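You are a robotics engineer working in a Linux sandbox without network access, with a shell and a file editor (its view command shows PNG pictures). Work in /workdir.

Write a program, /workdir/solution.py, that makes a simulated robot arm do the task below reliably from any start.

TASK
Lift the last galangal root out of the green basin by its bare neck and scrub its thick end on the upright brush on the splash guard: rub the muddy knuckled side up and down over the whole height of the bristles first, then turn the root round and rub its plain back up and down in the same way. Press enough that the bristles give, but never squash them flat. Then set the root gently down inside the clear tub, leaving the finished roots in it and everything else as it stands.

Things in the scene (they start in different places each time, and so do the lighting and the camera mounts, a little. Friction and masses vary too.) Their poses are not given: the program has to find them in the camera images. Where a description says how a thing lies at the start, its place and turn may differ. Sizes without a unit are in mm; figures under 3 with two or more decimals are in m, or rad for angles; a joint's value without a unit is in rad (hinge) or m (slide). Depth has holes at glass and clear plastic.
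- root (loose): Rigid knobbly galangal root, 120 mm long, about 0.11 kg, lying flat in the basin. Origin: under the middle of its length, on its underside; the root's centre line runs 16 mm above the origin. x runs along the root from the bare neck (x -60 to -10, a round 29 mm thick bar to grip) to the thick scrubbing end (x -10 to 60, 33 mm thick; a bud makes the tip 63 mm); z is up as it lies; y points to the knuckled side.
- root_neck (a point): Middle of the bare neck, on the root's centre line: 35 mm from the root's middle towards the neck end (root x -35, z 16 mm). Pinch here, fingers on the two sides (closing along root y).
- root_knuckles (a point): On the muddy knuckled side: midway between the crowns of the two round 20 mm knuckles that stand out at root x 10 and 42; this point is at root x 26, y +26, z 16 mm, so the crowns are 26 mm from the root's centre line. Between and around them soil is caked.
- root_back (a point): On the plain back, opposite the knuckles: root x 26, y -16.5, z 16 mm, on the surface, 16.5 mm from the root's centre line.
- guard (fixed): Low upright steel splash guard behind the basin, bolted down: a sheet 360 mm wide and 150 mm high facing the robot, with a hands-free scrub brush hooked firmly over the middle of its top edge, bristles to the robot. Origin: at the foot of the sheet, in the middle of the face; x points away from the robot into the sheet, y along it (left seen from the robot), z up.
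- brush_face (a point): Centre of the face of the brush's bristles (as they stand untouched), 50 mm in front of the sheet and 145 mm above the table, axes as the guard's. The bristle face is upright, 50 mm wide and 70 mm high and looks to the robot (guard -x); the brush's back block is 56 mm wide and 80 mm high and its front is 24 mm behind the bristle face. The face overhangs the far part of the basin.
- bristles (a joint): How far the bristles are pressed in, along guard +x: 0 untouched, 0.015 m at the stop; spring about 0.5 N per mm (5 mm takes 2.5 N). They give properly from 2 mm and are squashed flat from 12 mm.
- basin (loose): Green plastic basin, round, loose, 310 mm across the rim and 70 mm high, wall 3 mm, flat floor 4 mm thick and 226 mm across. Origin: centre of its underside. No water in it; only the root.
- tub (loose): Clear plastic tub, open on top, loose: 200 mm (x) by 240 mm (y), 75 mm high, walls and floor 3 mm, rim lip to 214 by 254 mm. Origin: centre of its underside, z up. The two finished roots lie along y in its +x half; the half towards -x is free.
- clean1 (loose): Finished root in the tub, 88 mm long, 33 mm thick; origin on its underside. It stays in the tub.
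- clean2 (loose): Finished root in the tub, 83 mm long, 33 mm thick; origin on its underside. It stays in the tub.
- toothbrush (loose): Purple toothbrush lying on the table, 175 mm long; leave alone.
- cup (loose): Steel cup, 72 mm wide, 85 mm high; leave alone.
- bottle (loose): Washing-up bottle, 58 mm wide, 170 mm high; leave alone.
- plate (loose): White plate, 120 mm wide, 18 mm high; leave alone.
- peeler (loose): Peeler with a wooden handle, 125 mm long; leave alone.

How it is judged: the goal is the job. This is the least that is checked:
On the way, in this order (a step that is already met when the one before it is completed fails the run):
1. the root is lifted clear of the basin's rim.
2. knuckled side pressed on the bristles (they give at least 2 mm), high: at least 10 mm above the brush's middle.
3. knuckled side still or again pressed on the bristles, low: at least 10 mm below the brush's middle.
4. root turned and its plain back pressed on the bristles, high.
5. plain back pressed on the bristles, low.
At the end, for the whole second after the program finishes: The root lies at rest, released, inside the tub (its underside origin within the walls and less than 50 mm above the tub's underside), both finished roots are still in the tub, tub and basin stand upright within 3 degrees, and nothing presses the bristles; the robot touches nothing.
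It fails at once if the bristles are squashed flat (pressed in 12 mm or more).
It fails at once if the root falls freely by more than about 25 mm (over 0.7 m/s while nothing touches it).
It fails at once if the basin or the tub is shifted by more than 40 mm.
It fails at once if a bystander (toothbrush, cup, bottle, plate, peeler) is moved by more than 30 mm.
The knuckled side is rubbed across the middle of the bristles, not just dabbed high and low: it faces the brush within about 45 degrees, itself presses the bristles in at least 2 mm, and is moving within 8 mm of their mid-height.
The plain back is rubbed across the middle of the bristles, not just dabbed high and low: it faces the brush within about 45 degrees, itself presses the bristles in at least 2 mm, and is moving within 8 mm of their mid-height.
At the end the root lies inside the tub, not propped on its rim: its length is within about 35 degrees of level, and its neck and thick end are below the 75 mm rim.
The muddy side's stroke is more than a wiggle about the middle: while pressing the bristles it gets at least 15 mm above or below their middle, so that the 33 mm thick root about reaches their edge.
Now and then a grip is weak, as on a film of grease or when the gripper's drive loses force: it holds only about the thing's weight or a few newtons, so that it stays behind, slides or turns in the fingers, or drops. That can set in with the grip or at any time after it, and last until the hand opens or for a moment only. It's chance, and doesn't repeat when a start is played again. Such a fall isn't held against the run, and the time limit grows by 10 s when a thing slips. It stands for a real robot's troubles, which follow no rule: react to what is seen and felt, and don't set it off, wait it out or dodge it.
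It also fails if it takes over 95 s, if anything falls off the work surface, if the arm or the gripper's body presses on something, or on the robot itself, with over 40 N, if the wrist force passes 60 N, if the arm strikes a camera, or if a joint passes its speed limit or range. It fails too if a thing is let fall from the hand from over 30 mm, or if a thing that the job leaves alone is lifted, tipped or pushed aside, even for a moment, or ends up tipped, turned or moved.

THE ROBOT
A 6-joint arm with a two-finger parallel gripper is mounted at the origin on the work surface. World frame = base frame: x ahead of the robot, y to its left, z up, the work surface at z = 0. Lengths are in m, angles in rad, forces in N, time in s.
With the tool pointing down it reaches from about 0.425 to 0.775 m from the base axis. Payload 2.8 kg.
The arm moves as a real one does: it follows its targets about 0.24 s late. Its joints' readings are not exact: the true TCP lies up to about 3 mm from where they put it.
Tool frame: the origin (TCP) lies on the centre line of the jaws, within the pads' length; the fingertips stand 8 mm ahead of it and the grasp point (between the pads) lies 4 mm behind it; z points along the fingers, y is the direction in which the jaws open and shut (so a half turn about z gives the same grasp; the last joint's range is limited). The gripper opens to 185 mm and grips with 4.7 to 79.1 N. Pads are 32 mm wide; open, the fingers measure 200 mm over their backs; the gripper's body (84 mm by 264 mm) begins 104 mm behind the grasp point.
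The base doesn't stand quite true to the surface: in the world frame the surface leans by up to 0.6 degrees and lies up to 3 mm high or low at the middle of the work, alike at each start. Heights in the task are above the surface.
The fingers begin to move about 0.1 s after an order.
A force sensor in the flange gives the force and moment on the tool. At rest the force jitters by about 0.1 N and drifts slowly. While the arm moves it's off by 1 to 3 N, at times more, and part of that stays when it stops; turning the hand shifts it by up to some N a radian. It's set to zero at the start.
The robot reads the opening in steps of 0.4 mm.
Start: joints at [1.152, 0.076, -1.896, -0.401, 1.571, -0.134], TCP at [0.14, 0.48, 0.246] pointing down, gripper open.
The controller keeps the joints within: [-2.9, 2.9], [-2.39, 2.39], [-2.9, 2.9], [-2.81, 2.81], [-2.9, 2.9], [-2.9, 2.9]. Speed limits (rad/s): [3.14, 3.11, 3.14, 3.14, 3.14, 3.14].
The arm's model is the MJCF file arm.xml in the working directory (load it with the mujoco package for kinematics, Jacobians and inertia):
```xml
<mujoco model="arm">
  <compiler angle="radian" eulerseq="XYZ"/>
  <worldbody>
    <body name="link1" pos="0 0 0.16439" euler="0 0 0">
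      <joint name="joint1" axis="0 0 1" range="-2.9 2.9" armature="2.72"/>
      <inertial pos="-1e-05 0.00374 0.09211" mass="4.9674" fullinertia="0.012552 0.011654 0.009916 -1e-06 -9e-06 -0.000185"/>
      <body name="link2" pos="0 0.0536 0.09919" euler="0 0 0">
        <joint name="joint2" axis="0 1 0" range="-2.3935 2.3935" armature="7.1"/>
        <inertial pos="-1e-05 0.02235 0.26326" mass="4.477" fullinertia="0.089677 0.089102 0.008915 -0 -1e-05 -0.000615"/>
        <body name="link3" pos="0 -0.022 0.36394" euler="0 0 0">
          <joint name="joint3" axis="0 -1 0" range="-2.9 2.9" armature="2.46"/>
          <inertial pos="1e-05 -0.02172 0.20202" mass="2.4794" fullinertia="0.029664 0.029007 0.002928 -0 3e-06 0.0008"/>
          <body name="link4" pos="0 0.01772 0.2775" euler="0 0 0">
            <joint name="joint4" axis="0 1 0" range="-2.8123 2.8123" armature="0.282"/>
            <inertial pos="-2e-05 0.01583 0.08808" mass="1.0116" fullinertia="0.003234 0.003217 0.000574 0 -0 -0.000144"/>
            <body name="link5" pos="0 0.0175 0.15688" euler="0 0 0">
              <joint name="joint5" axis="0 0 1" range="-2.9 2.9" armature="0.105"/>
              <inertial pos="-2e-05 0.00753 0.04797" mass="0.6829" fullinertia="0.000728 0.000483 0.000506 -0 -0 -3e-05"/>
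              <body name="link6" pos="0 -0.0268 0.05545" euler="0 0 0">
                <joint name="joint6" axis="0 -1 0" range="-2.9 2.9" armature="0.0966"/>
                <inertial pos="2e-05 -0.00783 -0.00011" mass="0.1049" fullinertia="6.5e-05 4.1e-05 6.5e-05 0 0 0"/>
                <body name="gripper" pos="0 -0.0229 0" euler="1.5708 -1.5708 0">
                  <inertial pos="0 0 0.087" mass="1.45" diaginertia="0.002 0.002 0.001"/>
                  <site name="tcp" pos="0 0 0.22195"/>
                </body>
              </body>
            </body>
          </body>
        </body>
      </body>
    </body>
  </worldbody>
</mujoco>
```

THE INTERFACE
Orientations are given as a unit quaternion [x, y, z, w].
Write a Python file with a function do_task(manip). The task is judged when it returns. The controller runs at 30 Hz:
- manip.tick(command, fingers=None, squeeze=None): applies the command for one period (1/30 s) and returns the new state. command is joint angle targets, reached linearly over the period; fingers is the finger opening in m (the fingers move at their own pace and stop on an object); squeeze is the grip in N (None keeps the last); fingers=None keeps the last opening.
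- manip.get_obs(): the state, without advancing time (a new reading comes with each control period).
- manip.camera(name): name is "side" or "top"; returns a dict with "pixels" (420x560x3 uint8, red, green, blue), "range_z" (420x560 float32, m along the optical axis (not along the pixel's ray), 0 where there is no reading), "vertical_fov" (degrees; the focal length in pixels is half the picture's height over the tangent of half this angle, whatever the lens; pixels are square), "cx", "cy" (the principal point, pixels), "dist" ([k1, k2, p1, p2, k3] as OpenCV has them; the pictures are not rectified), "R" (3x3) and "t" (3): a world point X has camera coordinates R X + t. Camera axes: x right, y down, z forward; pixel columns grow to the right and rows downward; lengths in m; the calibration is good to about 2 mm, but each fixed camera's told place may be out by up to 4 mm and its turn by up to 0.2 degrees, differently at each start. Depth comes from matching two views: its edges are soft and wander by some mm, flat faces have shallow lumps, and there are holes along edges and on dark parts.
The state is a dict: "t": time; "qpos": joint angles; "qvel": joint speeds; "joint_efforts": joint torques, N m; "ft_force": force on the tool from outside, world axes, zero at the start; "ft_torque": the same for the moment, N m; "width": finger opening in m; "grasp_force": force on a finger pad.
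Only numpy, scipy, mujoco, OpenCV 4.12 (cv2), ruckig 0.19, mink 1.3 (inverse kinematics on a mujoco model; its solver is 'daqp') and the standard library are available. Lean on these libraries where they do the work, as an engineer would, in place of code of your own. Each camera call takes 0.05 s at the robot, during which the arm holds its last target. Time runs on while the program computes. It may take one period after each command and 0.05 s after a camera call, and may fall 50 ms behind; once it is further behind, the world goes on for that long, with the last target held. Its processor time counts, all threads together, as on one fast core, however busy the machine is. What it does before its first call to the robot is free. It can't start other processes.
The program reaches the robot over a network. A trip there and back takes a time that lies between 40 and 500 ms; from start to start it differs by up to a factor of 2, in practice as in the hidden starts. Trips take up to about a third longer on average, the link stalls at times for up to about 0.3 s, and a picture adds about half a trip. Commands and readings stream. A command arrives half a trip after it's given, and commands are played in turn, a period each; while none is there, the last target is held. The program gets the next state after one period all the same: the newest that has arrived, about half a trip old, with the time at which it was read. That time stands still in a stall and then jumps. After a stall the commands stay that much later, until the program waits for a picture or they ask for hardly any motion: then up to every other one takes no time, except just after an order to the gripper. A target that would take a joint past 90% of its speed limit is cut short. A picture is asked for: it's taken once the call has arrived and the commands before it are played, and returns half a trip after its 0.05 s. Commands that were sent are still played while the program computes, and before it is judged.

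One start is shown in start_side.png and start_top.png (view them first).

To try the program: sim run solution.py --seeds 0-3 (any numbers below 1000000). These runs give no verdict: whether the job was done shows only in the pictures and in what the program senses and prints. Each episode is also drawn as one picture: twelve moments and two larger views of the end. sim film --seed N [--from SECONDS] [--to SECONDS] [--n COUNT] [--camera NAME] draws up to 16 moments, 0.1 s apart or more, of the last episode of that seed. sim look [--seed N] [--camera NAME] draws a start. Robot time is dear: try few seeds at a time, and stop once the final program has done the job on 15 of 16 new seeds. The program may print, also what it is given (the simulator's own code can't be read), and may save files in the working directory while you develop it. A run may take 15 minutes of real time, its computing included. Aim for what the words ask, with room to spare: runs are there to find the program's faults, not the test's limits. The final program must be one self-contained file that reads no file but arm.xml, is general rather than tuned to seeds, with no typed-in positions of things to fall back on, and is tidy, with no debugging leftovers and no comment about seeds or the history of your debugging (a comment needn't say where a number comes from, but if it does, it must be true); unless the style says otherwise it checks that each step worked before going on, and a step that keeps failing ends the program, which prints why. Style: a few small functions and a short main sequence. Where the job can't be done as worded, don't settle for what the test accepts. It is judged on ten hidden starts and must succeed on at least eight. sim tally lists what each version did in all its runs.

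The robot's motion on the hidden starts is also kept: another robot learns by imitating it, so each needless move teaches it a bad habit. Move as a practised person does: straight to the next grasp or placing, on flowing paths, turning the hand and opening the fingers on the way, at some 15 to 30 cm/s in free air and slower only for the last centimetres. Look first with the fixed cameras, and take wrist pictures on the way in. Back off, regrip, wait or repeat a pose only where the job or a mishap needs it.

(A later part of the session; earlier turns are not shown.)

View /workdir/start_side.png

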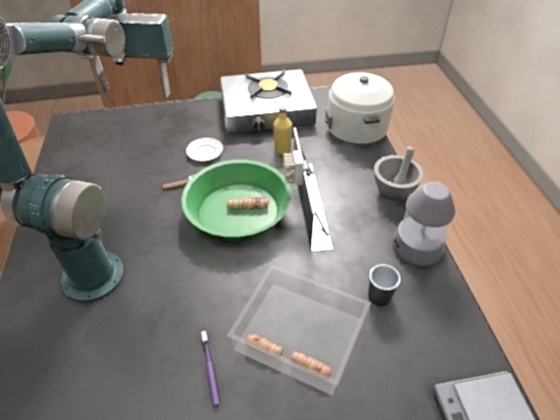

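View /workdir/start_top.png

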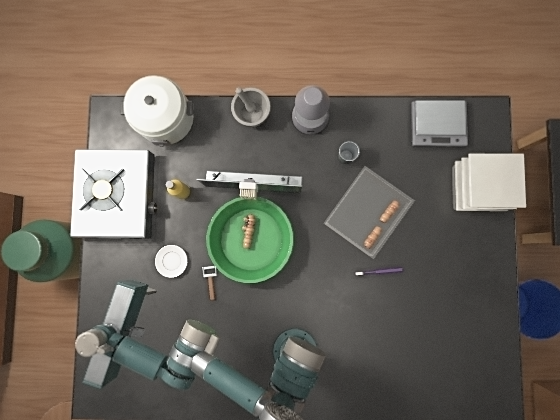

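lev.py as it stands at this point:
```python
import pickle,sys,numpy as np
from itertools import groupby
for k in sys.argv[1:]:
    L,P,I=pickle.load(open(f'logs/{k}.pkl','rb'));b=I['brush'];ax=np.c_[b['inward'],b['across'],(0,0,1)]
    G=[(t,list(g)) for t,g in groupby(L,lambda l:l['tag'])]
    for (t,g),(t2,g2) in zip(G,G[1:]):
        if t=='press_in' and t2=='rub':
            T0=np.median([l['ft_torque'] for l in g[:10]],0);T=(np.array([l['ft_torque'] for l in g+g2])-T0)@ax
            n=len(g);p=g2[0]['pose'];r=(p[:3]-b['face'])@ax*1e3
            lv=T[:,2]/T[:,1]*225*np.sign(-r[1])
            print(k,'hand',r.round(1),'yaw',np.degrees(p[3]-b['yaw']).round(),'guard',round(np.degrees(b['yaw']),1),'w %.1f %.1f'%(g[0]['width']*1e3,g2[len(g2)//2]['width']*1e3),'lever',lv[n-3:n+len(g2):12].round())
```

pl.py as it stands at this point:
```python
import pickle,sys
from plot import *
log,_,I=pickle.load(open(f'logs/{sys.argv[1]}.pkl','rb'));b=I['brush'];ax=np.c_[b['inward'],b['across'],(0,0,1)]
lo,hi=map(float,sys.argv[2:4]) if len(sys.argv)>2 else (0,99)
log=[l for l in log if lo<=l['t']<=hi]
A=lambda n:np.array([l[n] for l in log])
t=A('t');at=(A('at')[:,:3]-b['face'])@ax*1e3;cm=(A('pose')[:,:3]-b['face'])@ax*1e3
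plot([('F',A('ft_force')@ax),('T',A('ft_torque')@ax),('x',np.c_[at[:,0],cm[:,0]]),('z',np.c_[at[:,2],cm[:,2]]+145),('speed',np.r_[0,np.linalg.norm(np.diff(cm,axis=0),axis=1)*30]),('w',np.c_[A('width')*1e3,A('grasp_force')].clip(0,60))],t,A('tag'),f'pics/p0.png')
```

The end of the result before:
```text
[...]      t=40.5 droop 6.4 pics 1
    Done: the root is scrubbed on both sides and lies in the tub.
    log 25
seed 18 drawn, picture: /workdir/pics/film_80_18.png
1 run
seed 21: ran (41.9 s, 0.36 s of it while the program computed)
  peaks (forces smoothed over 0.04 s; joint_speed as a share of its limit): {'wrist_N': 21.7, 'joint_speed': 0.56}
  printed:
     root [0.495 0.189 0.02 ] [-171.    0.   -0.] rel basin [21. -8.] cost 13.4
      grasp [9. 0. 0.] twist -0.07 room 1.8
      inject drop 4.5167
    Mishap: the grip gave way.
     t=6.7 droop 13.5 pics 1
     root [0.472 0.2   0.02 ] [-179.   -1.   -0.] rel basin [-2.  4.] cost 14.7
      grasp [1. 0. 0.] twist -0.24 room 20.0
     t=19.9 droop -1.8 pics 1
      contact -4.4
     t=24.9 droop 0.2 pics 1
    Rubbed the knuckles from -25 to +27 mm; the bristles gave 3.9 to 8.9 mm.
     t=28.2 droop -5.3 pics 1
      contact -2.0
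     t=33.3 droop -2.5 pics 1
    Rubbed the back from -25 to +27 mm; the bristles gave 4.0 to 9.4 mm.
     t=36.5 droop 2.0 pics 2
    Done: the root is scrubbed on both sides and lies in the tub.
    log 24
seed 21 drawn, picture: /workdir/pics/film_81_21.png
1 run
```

```bash
cd /workdir; sim run solution.py --seeds 100-107
```

```text
seed 100: ran (30.52 s, 0.16 s of it while the program computed)
  peaks (forces smoothed over 0.04 s; joint_speed as a share of its limit): {'wrist_N': 4.12, 'joint_speed': 0.65}
  printed:
    Rubbed the knuckles from -25 to +27 mm; the bristles gave 3.9 to 8.7 mm.
    Rubbed the back from -25 to +27 mm; the bristles gave 3.7 to 9.3 mm.
    Done: the root is scrubbed on both sides and lies in the tub.
seed 101: ran (28.27 s, 0.16 s of it while the program computed)
  peaks (forces smoothed over 0.04 s; joint_speed as a share of its limit): {'wrist_N': 4.2, 'joint_speed': 0.58}
  printed:
    Rubbed the knuckles from -25 to +27 mm; the bristles gave 3.7 to 8.9 mm.
    Rubbed the back from -25 to +27 mm; the bristles gave 3.6 to 8.8 mm.
    Done: the root is scrubbed on both sides and lies in the tub.
seed 102: ran (28.82 s, 0.17 s of it while the program computed)
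  peaks (forces smoothed over 0.04 s; joint_speed as a share of its limit): {'wrist_N': 4.68, 'joint_speed': 0.58}
  printed:
    Rubbed the knuckles from -25 to +27 mm; the bristles gave 3.9 to 8.7 mm.
    Rubbed the back from -25 to +27 mm; the bristles gave 3.8 to 8.8 mm.
    Done: the root is scrubbed on both sides and lies in the tub.
seed 103: ran (29.24 s, 0.17 s of it while the program computed)
  peaks (forces smoothed over 0.04 s; joint_speed as a share of its limit): {'wrist_N': 9.15, 'joint_speed': 0.55}
  printed:
    Rubbed the knuckles from -25 to +27 mm; the bristles gave 3.8 to 8.5 mm.
    Rubbed the back from -26 to +27 mm; the bristles gave 3.4 to 9.1 mm.
    Done: the root is scrubbed on both sides and lies in the tub.
seed 104: ran (29.67 s, 0.15 s of it while the program computed)
  peaks (forces smoothed over 0.04 s; joint_speed as a share of its limit): {'wrist_N': 4.48, 'joint_speed': 0.55}
  printed:
    Rubbed the knuckles from -25 to +27 mm; the bristles gave 3.8 to 8.5 mm.
    Rubbed the back from -25 to +27 mm; the bristles gave 3.8 to 9.4 mm.
    Done: the root is scrubbed on both sides and lies in the tub.
seed 105: ran (30.24 s, 0.12 s of it while the program computed)
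  peaks (forces smoothed over 0.04 s; joint_speed as a share of its limit): {'wrist_N': 9.37, 'joint_speed': 0.65}
  printed:
    Rubbed the knuckles from -25 to +27 mm; the bristles gave 4.1 to 7.9 mm.
    Rubbed the back from -25 to +27 mm; the bristles gave 3.9 to 9.1 mm.
    Done: the root is scrubbed on both sides and lies in the tub.
seed 106: ran (30.97 s, 0.13 s of it while the program computed)
  peaks (forces smoothed over 0.04 s; joint_speed as a share of its limit): {'wrist_N': 4.81, 'joint_speed': 0.56}
  printed:
    Rubbed the knuckles from -25 to +27 mm; the bristles gave 3.8 to 8.6 mm.
    Rubbed the back from -25 to +27 mm; the bristles gave 3.7 to 8.7 mm.
    Done: the root is scrubbed on both sides and lies in the tub.
seed 107: ran (30.99 s, 0.15 s of it while the program computed)
  peaks (forces smoothed over 0.04 s; joint_speed as a share of its limit): {'wrist_N': 4.21, 'joint_speed': 0.58}
  printed:
    Rubbed the knuckles from -25 to +27 mm; the bristles gave 3.7 to 8.7 mm.
    Rubbed the back from -25 to +27 mm; the bristles gave 3.5 to 8.9 mm.
    Done: the root is scrubbed on both sides and lies in the tub.
seed 100 drawn, picture: /workdir/pics/film_89_100.png
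seed 101 drawn, picture: /workdir/pics/film_89_101.png
seed 102 drawn, picture: /workdir/pics/film_89_102.png
seed 103 drawn, picture: /workdir/pics/film_89_103.png
seed 104 drawn, picture: /workdir/pics/film_89_104.png
seed 105 drawn, picture: /workdir/pics/film_89_105.png
seed 106 drawn, picture: /workdir/pics/film_89_106.png
seed 107 drawn, picture: /workdir/pics/film_89_107.png
8 run
```

```bash
cd /workdir; sim run solution.py --seeds 108-115 | grep -v drawn; python - <<'E'
import cv2,glob,numpy as np
for n,r in(('a',range(100,108)),('b',range(108,116))):
    T=[]
    for s in r:
        im=cv2.imread(sorted(glob.glob(f'pics/film_*_{s}.png'))[-1])
        t=np.hstack([cv2.resize(im[40:225,80:260],(243,250)),im[780:1030,130:500],im[775:1125,750:1120][::1].copy()[50:300]]);cv2.putText(t,str(s),(5,20),0,.7,(0,255,255),2);T.append(t)
    cv2.imwrite(f'pics/end_{n}.png',np.vstack([np.hstack(T[i:i+2]) for i in range(0,8,2)]))
E
```

View /workdir/pics/end_a.png

View /workdir/pics/end_b.png

```text
seed 108: ran (27.84 s, 0.15 s of it while the program computed)
  peaks (forces smoothed over 0.04 s; joint_speed as a share of its limit): {'wrist_N': 6.78, 'joint_speed': 0.65}
  printed:
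    Rubbed the knuckles from -25 to +27 mm; the bristles gave 3.7 to 8.9 mm.
    Rubbed the back from -25 to +27 mm; the bristles gave 3.5 to 9.0 mm.
    Done: the root is scrubbed on both sides and lies in the tub.
seed 109: ran (30.07 s, 0.16 s of it while the program computed)
  peaks (forces smoothed over 0.04 s; joint_speed as a share of its limit): {'wrist_N': 5.47, 'joint_speed': 0.65}
  printed:
    Rubbed the knuckles from -25 to +27 mm; the bristles gave 4.1 to 8.7 mm.
    Rubbed the back from -25 to +27 mm; the bristles gave 3.6 to 9.2 mm.
    Done: the root is scrubbed on both sides and lies in the tub.
seed 110: ran (31.55 s, 0.16 s of it while the program computed)
  peaks (forces smoothed over 0.04 s; joint_speed as a share of its limit): {'wrist_N': 4.3, 'joint_speed': 0.54}
  printed:
    Rubbed the knuckles from -26 to +27 mm; the bristles gave 3.8 to 8.7 mm.
    Rubbed the back from -25 to +27 mm; the bristles gave 3.9 to 9.1 mm.
    Done: the root is scrubbed on both sides and lies in the tub.
seed 111: ran (27.98 s, 0.17 s of it while the program computed)
  peaks (forces smoothed over 0.04 s; joint_speed as a share of its limit): {'wrist_N': 4.3, 'joint_speed': 0.56}
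  printed:
    Rubbed the knuckles from -25 to +27 mm; the bristles gave 3.8 to 8.8 mm.
    Rubbed the back from -25 to +27 mm; the bristles gave 1.8 to 6.7 mm.
    Done: the root is scrubbed on both sides and lies in the tub.
seed 112: ran (28.49 s, 0.11 s of it while the program computed)
  peaks (forces smoothed over 0.04 s; joint_speed as a share of its limit): {'wrist_N': 6.66, 'joint_speed': 0.65}
  printed:
    Rubbed the knuckles from -25 to +27 mm; the bristles gave 3.9 to 8.5 mm.
    Rubbed the back from -25 to +27 mm; the bristles gave 3.6 to 9.1 mm.
    Done: the root is scrubbed on both sides and lies in the tub.
seed 113: ran (30.09 s, 0.11 s of it while the program computed)
  peaks (forces smoothed over 0.04 s; joint_speed as a share of its limit): {'wrist_N': 4.7, 'joint_speed': 0.65}
  printed:
    Rubbed the knuckles from -25 to +27 mm; the bristles gave 3.8 to 9.0 mm.
    Rubbed the back from -25 to +27 mm; the bristles gave 3.8 to 9.2 mm.
    Done: the root is scrubbed on both sides and lies in the tub.
seed 114: ran (29.93 s, 0.12 s of it while the program computed)
  peaks (forces smoothed over 0.04 s; joint_speed as a share of its limit): {'wrist_N': 4.13, 'joint_speed': 0.55}
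  printed:
    Rubbed the knuckles from -25 to +27 mm; the bristles gave 3.8 to 8.8 mm.
    Rubbed the back from -25 to +27 mm; the bristles gave 2.8 to 8.9 mm.
    Done: the root is scrubbed on both sides and lies in the tub.
seed 115: ran (29.4 s, 0.13 s of it while the program computed)
  peaks (forces smoothed over 0.04 s; joint_speed as a share of its limit): {'wrist_N': 5.29, 'joint_speed': 0.65}
  printed:
    Rubbed the knuckles from -25 to +27 mm; the bristles gave 3.7 to 8.7 mm.
    Rubbed the back from -25 to +27 mm; the bristles gave 3.6 to 9.0 mm.
    Done: the root is scrubbed on both sides and lies in the tub.
8 run
```

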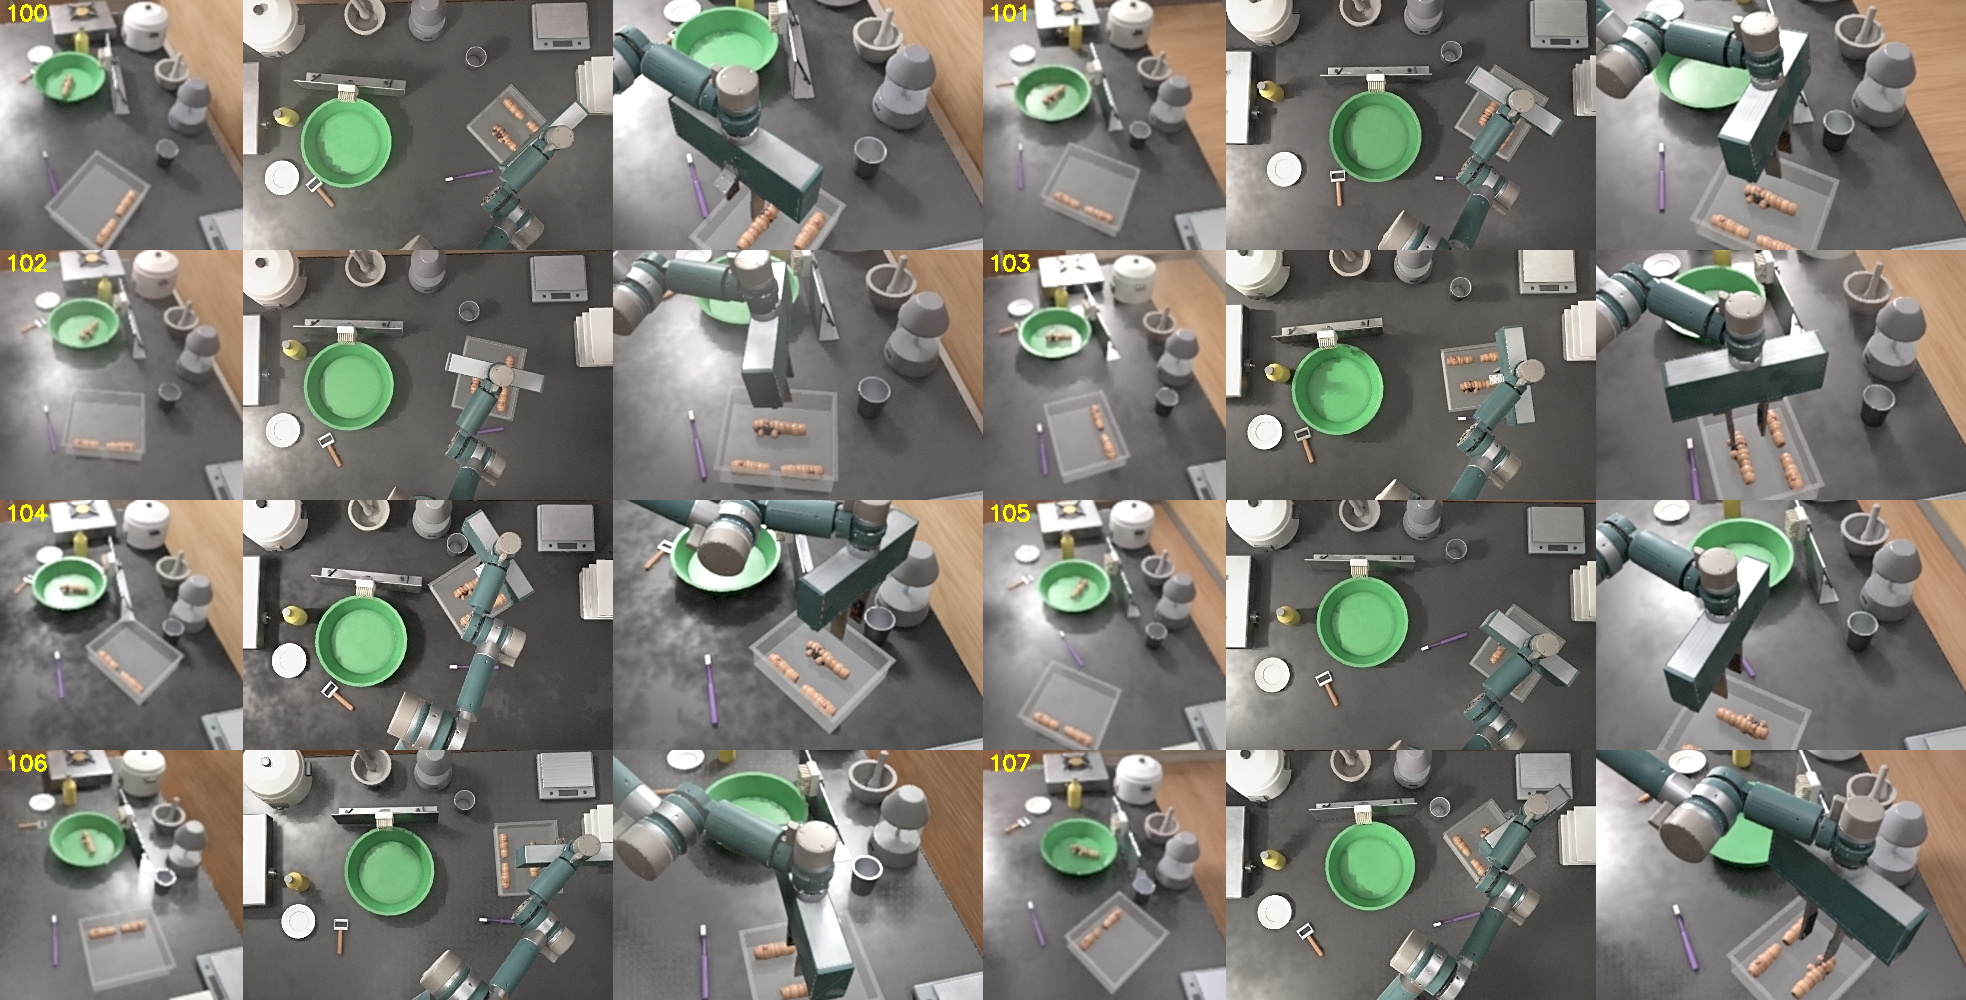

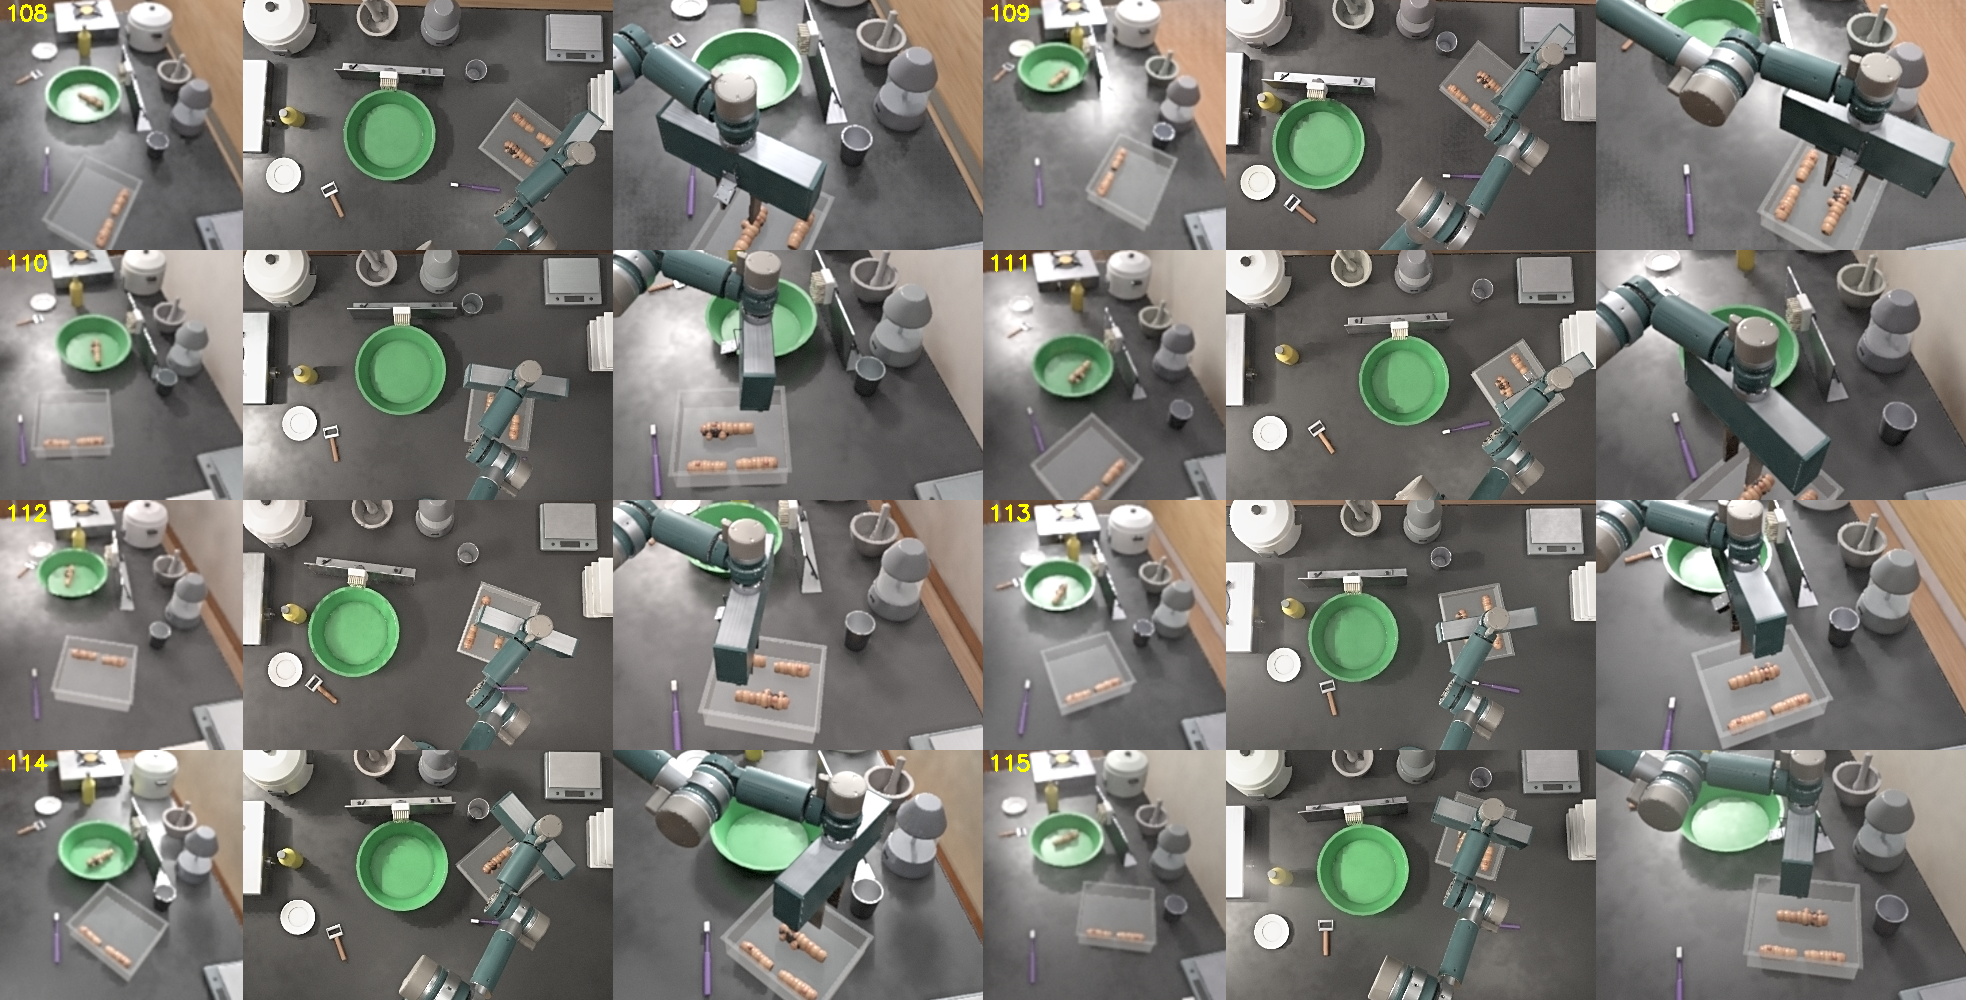

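```bash
cd /workdir; cat solution.py devtail.py > dev.py; sim run dev.py --seeds 111; k=$(ls logs | sed 's/.pkl//' | sort -n | tail -1); python - $k <<'E'
import pickle,sys,numpy as np
L,P,I=pickle.load(open(f'logs/{sys.argv[1]}.pkl','rb'));b=I['brush']
i=max(j for j,l in enumerate(L) if l['tag']=='press_in');a=i
while L[a-1]['tag']=='press_in':a-=1
s=L[a-1]['pose']
for l in L[a:i+22:2]:print(l['tag'],round(l['t'],2),*np.round([(l['pose']-s)[:3]@b['inward']*1e3,(l['at']-s)[:3]@b['inward']*1e3,l['ft_torque']@b['across']/.1125],1))
E
```

```text
seed 111: ran (27.81 s, 0.14 s of it while the program computed)
  peaks (forces smoothed over 0.04 s; joint_speed as a share of its limit): {'wrist_N': 4.27, 'joint_speed': 0.56}
  printed:
     root [ 0.51  -0.023  0.02 ] [-138.    0.   -0.] rel basin [ 30. -11.] cost 13.7
      grasp [42. -5.  0.] twist 0.87 room 4.6
     t=6.8 droop 0.1 pics 1
      contact 0.4
     t=12.1 droop 1.7 pics 1
    Rubbed the knuckles from -25 to +27 mm; the bristles gave 3.7 to 8.9 mm.
     t=15.4 droop 2.2 pics 1
      contact -9.4
     t=20.0 droop 2.1 pics 1
    Rubbed the back from -25 to +27 mm; the bristles gave 1.9 to 6.8 mm.
     t=22.7 droop 1.1 pics 2
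    Done: the root is scrubbed on both sides and lies in the tub.
    log 26
seed 111 drawn, picture: /workdir/pics/film_98_111.png
1 run
press_in 15.6 0.8 -1.2 -0.8
press_in 15.66 2.5 -0.8 -0.7
press_in 15.73 4.2 -0.5 -0.6
press_in 15.78 5.8 -0.2 -0.5
press_in 15.87 7.5 0.7 -0.5
press_in 15.93 9.2 1.9 -0.6
press_in 16.0 10.8 3.2 -0.7
press_in 16.07 11.7 4.7 -0.7
press_in 16.13 11.9 6.2 -0.7
press_in 16.2 12.8 7.8 -0.7
press_in 16.27 14.0 9.3 -0.8
press_in 16.33 15.4 10.3 0.1
press_in 16.4 15.8 11.1 1.0
press_in 16.46 15.8 11.9 1.8
press_in 16.53 15.7 13.0 2.8
press_in 16.6 15.8 14.0 3.8
rub 16.67 15.9 14.6 4.4
rub 16.73 15.9 15.0 4.7
rub 16.8 15.9 15.3 5.1
rub 16.87 15.9 15.4 5.3
rub 16.93 15.9 15.5 5.2
rub 17.0 15.9 15.4 5.1
rub 17.07 15.9 16.5 5.6
rub 17.12 15.9 18.0 5.5
rub 17.18 15.9 18.2 5.7
rub 17.27 15.9 17.1 4.8
rub 17.33 15.9 16.5 4.3
```

```bash
cd /workdir; python lev.py 26; python pl.py 26 6.5 21; sim film --seed 111 --from 15.4 --to 20 --n 6 --camera top
```

View /workdir/pics/p0.png

```text
26 hand [-19.3  64.6  31. ] yaw 90.0 guard 2.0 w 29.6 29.6 lever [23. 24. 24. 25. 25. 24. 25. 27. 26.]
26 hand [-19.6 -64.6  31. ] yaw -90.0 guard 2.0 w 29.6 29.2 lever [66. 65. 64. 65. 64. 60. 65. 64. 62.]
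picture: /workdir/pics/part_2_111.png
```

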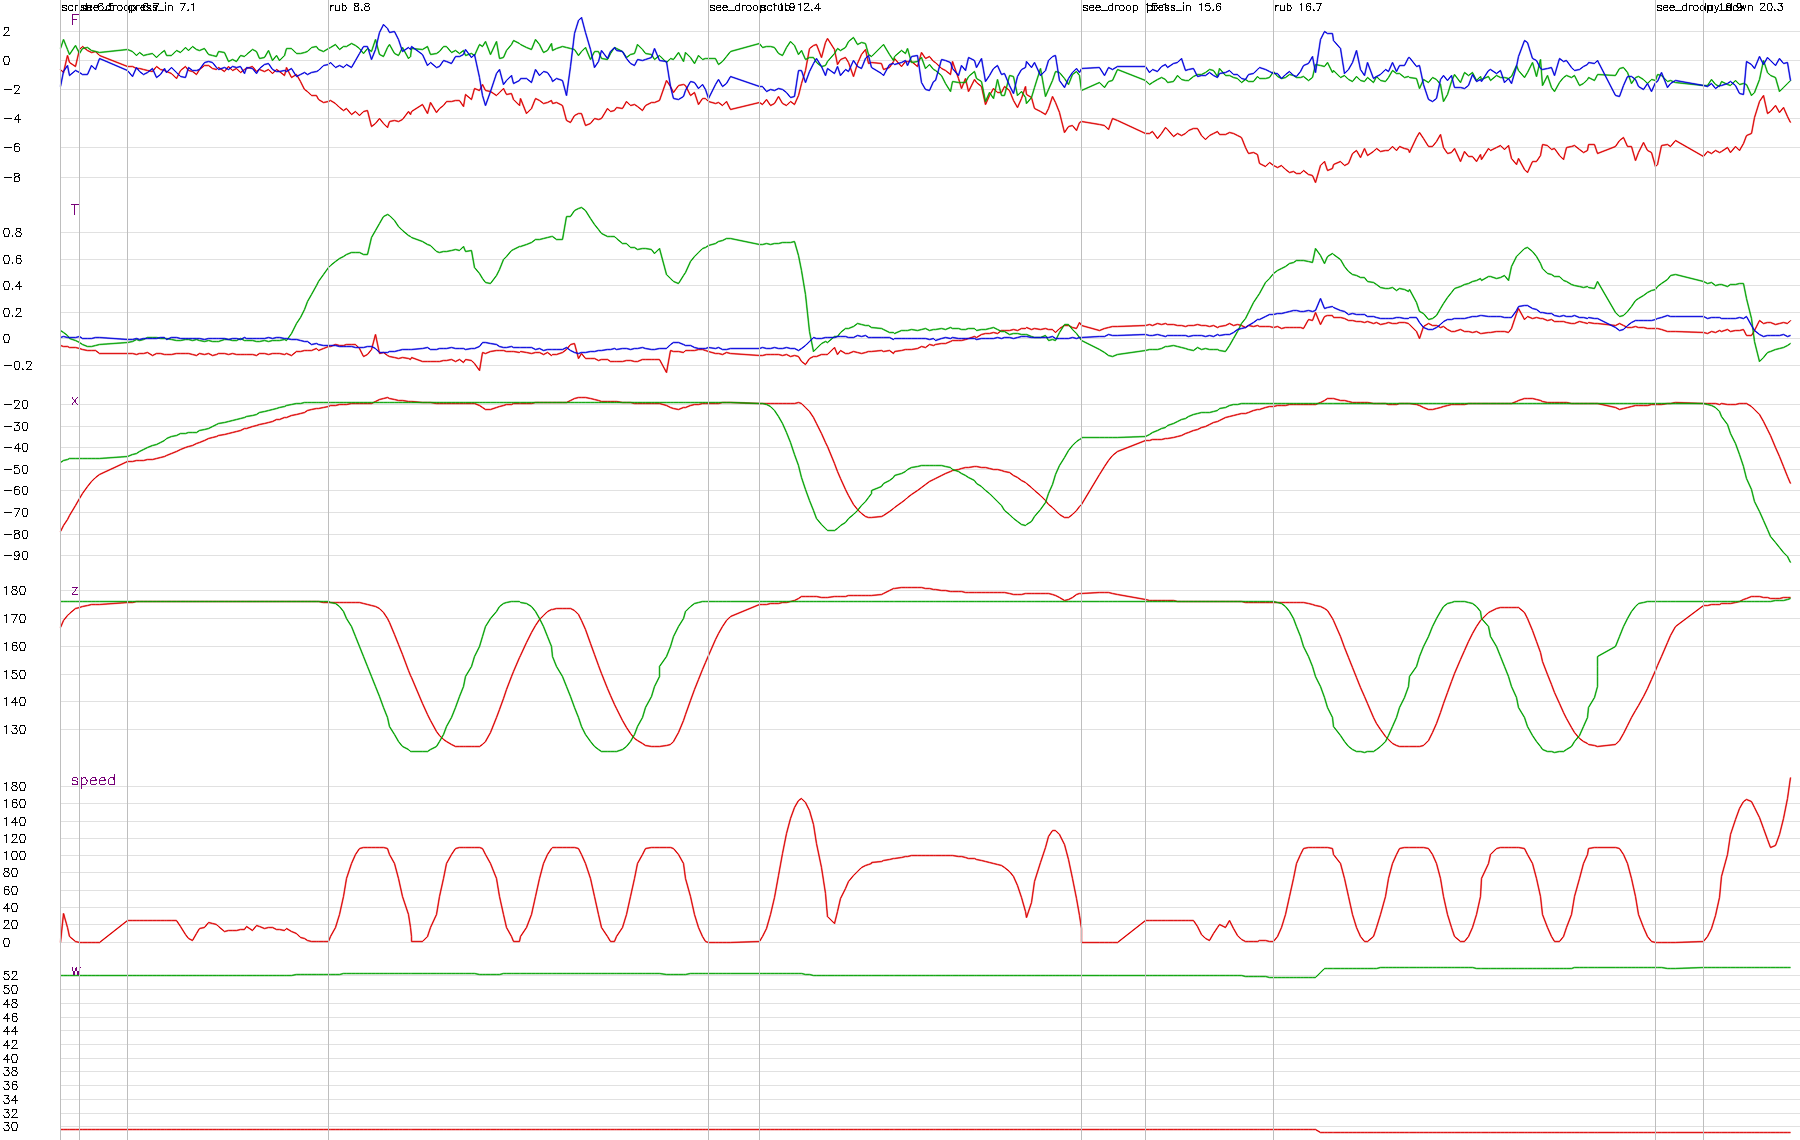

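```bash
cd /workdir; sim tally | tail -25; mkdir -p scratch; mv $(ls *.py | grep -v '^solution.py$') log*.pkl o2 o3 o4 data logs scratch/; rm -rf __pycache__; ls; grep -n -i -E "seed|debug|dbg" solution.py; wc -l solution.py
```

```text
versions 1-14: 67 runs
version 15, dev.py: 4 runs, on seeds 15-18; peak wrist force 9 N, highest fall 0 mm, largest shift of a thing to be left alone 0 mm
version 16, dev.py: 2 runs, on seeds 18-19; peak wrist force 62 N, highest fall 124 mm, largest shift of a thing to be left alone 0 mm
version 17, dev3.py: 1 runs, on seeds 21; peak wrist force 60 N, highest fall 0 mm, largest shift of a thing to be left alone 0 mm
version 18, dev2.py: 1 runs, on seeds 20; peak wrist force 4 N, highest fall 133 mm, largest shift of a thing to be left alone 0 mm
version 19, dev2.py: 1 runs, on seeds 19; peak wrist force 4 N, highest fall 22 mm, largest shift of a thing to be left alone 0 mm
version 20, dev4.py: 1 runs, on seeds 22; peak wrist force 12 N, highest fall 0 mm, largest shift of a thing to be left alone 0 mm
version 21, dev.py: 1 runs, on seeds 18; peak wrist force 14 N, highest fall 0 mm, largest shift of a thing to be left alone 0 mm
version 22, dev3.py: 1 runs, on seeds 21; peak wrist force 19 N, highest fall 0 mm, largest shift of a thing to be left alone 0 mm
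version 23, dev3.py: 1 runs, on seeds 21; peak wrist force 22 N, highest fall 0 mm, largest shift of a thing to be left alone 0 mm
version 24, dev.py: 1 runs, on seeds 18; peak wrist force 6 N, highest fall 138 mm, largest shift of a thing to be left alone 0 mm
version 25, solution.py as it stands: 16 runs, on seeds 100-115; peak wrist force 9 N, highest fall 0 mm, largest shift of a thing to be left alone 0 mm
version 26, dev.py: 1 runs, on seeds 111; peak wrist force 4 N, highest fall 0 mm, largest shift of a thing to be left alone 0 mm
arm.xml
pics
scratch
solution.py
start_side.png
start_top.png
784 solution.py
```

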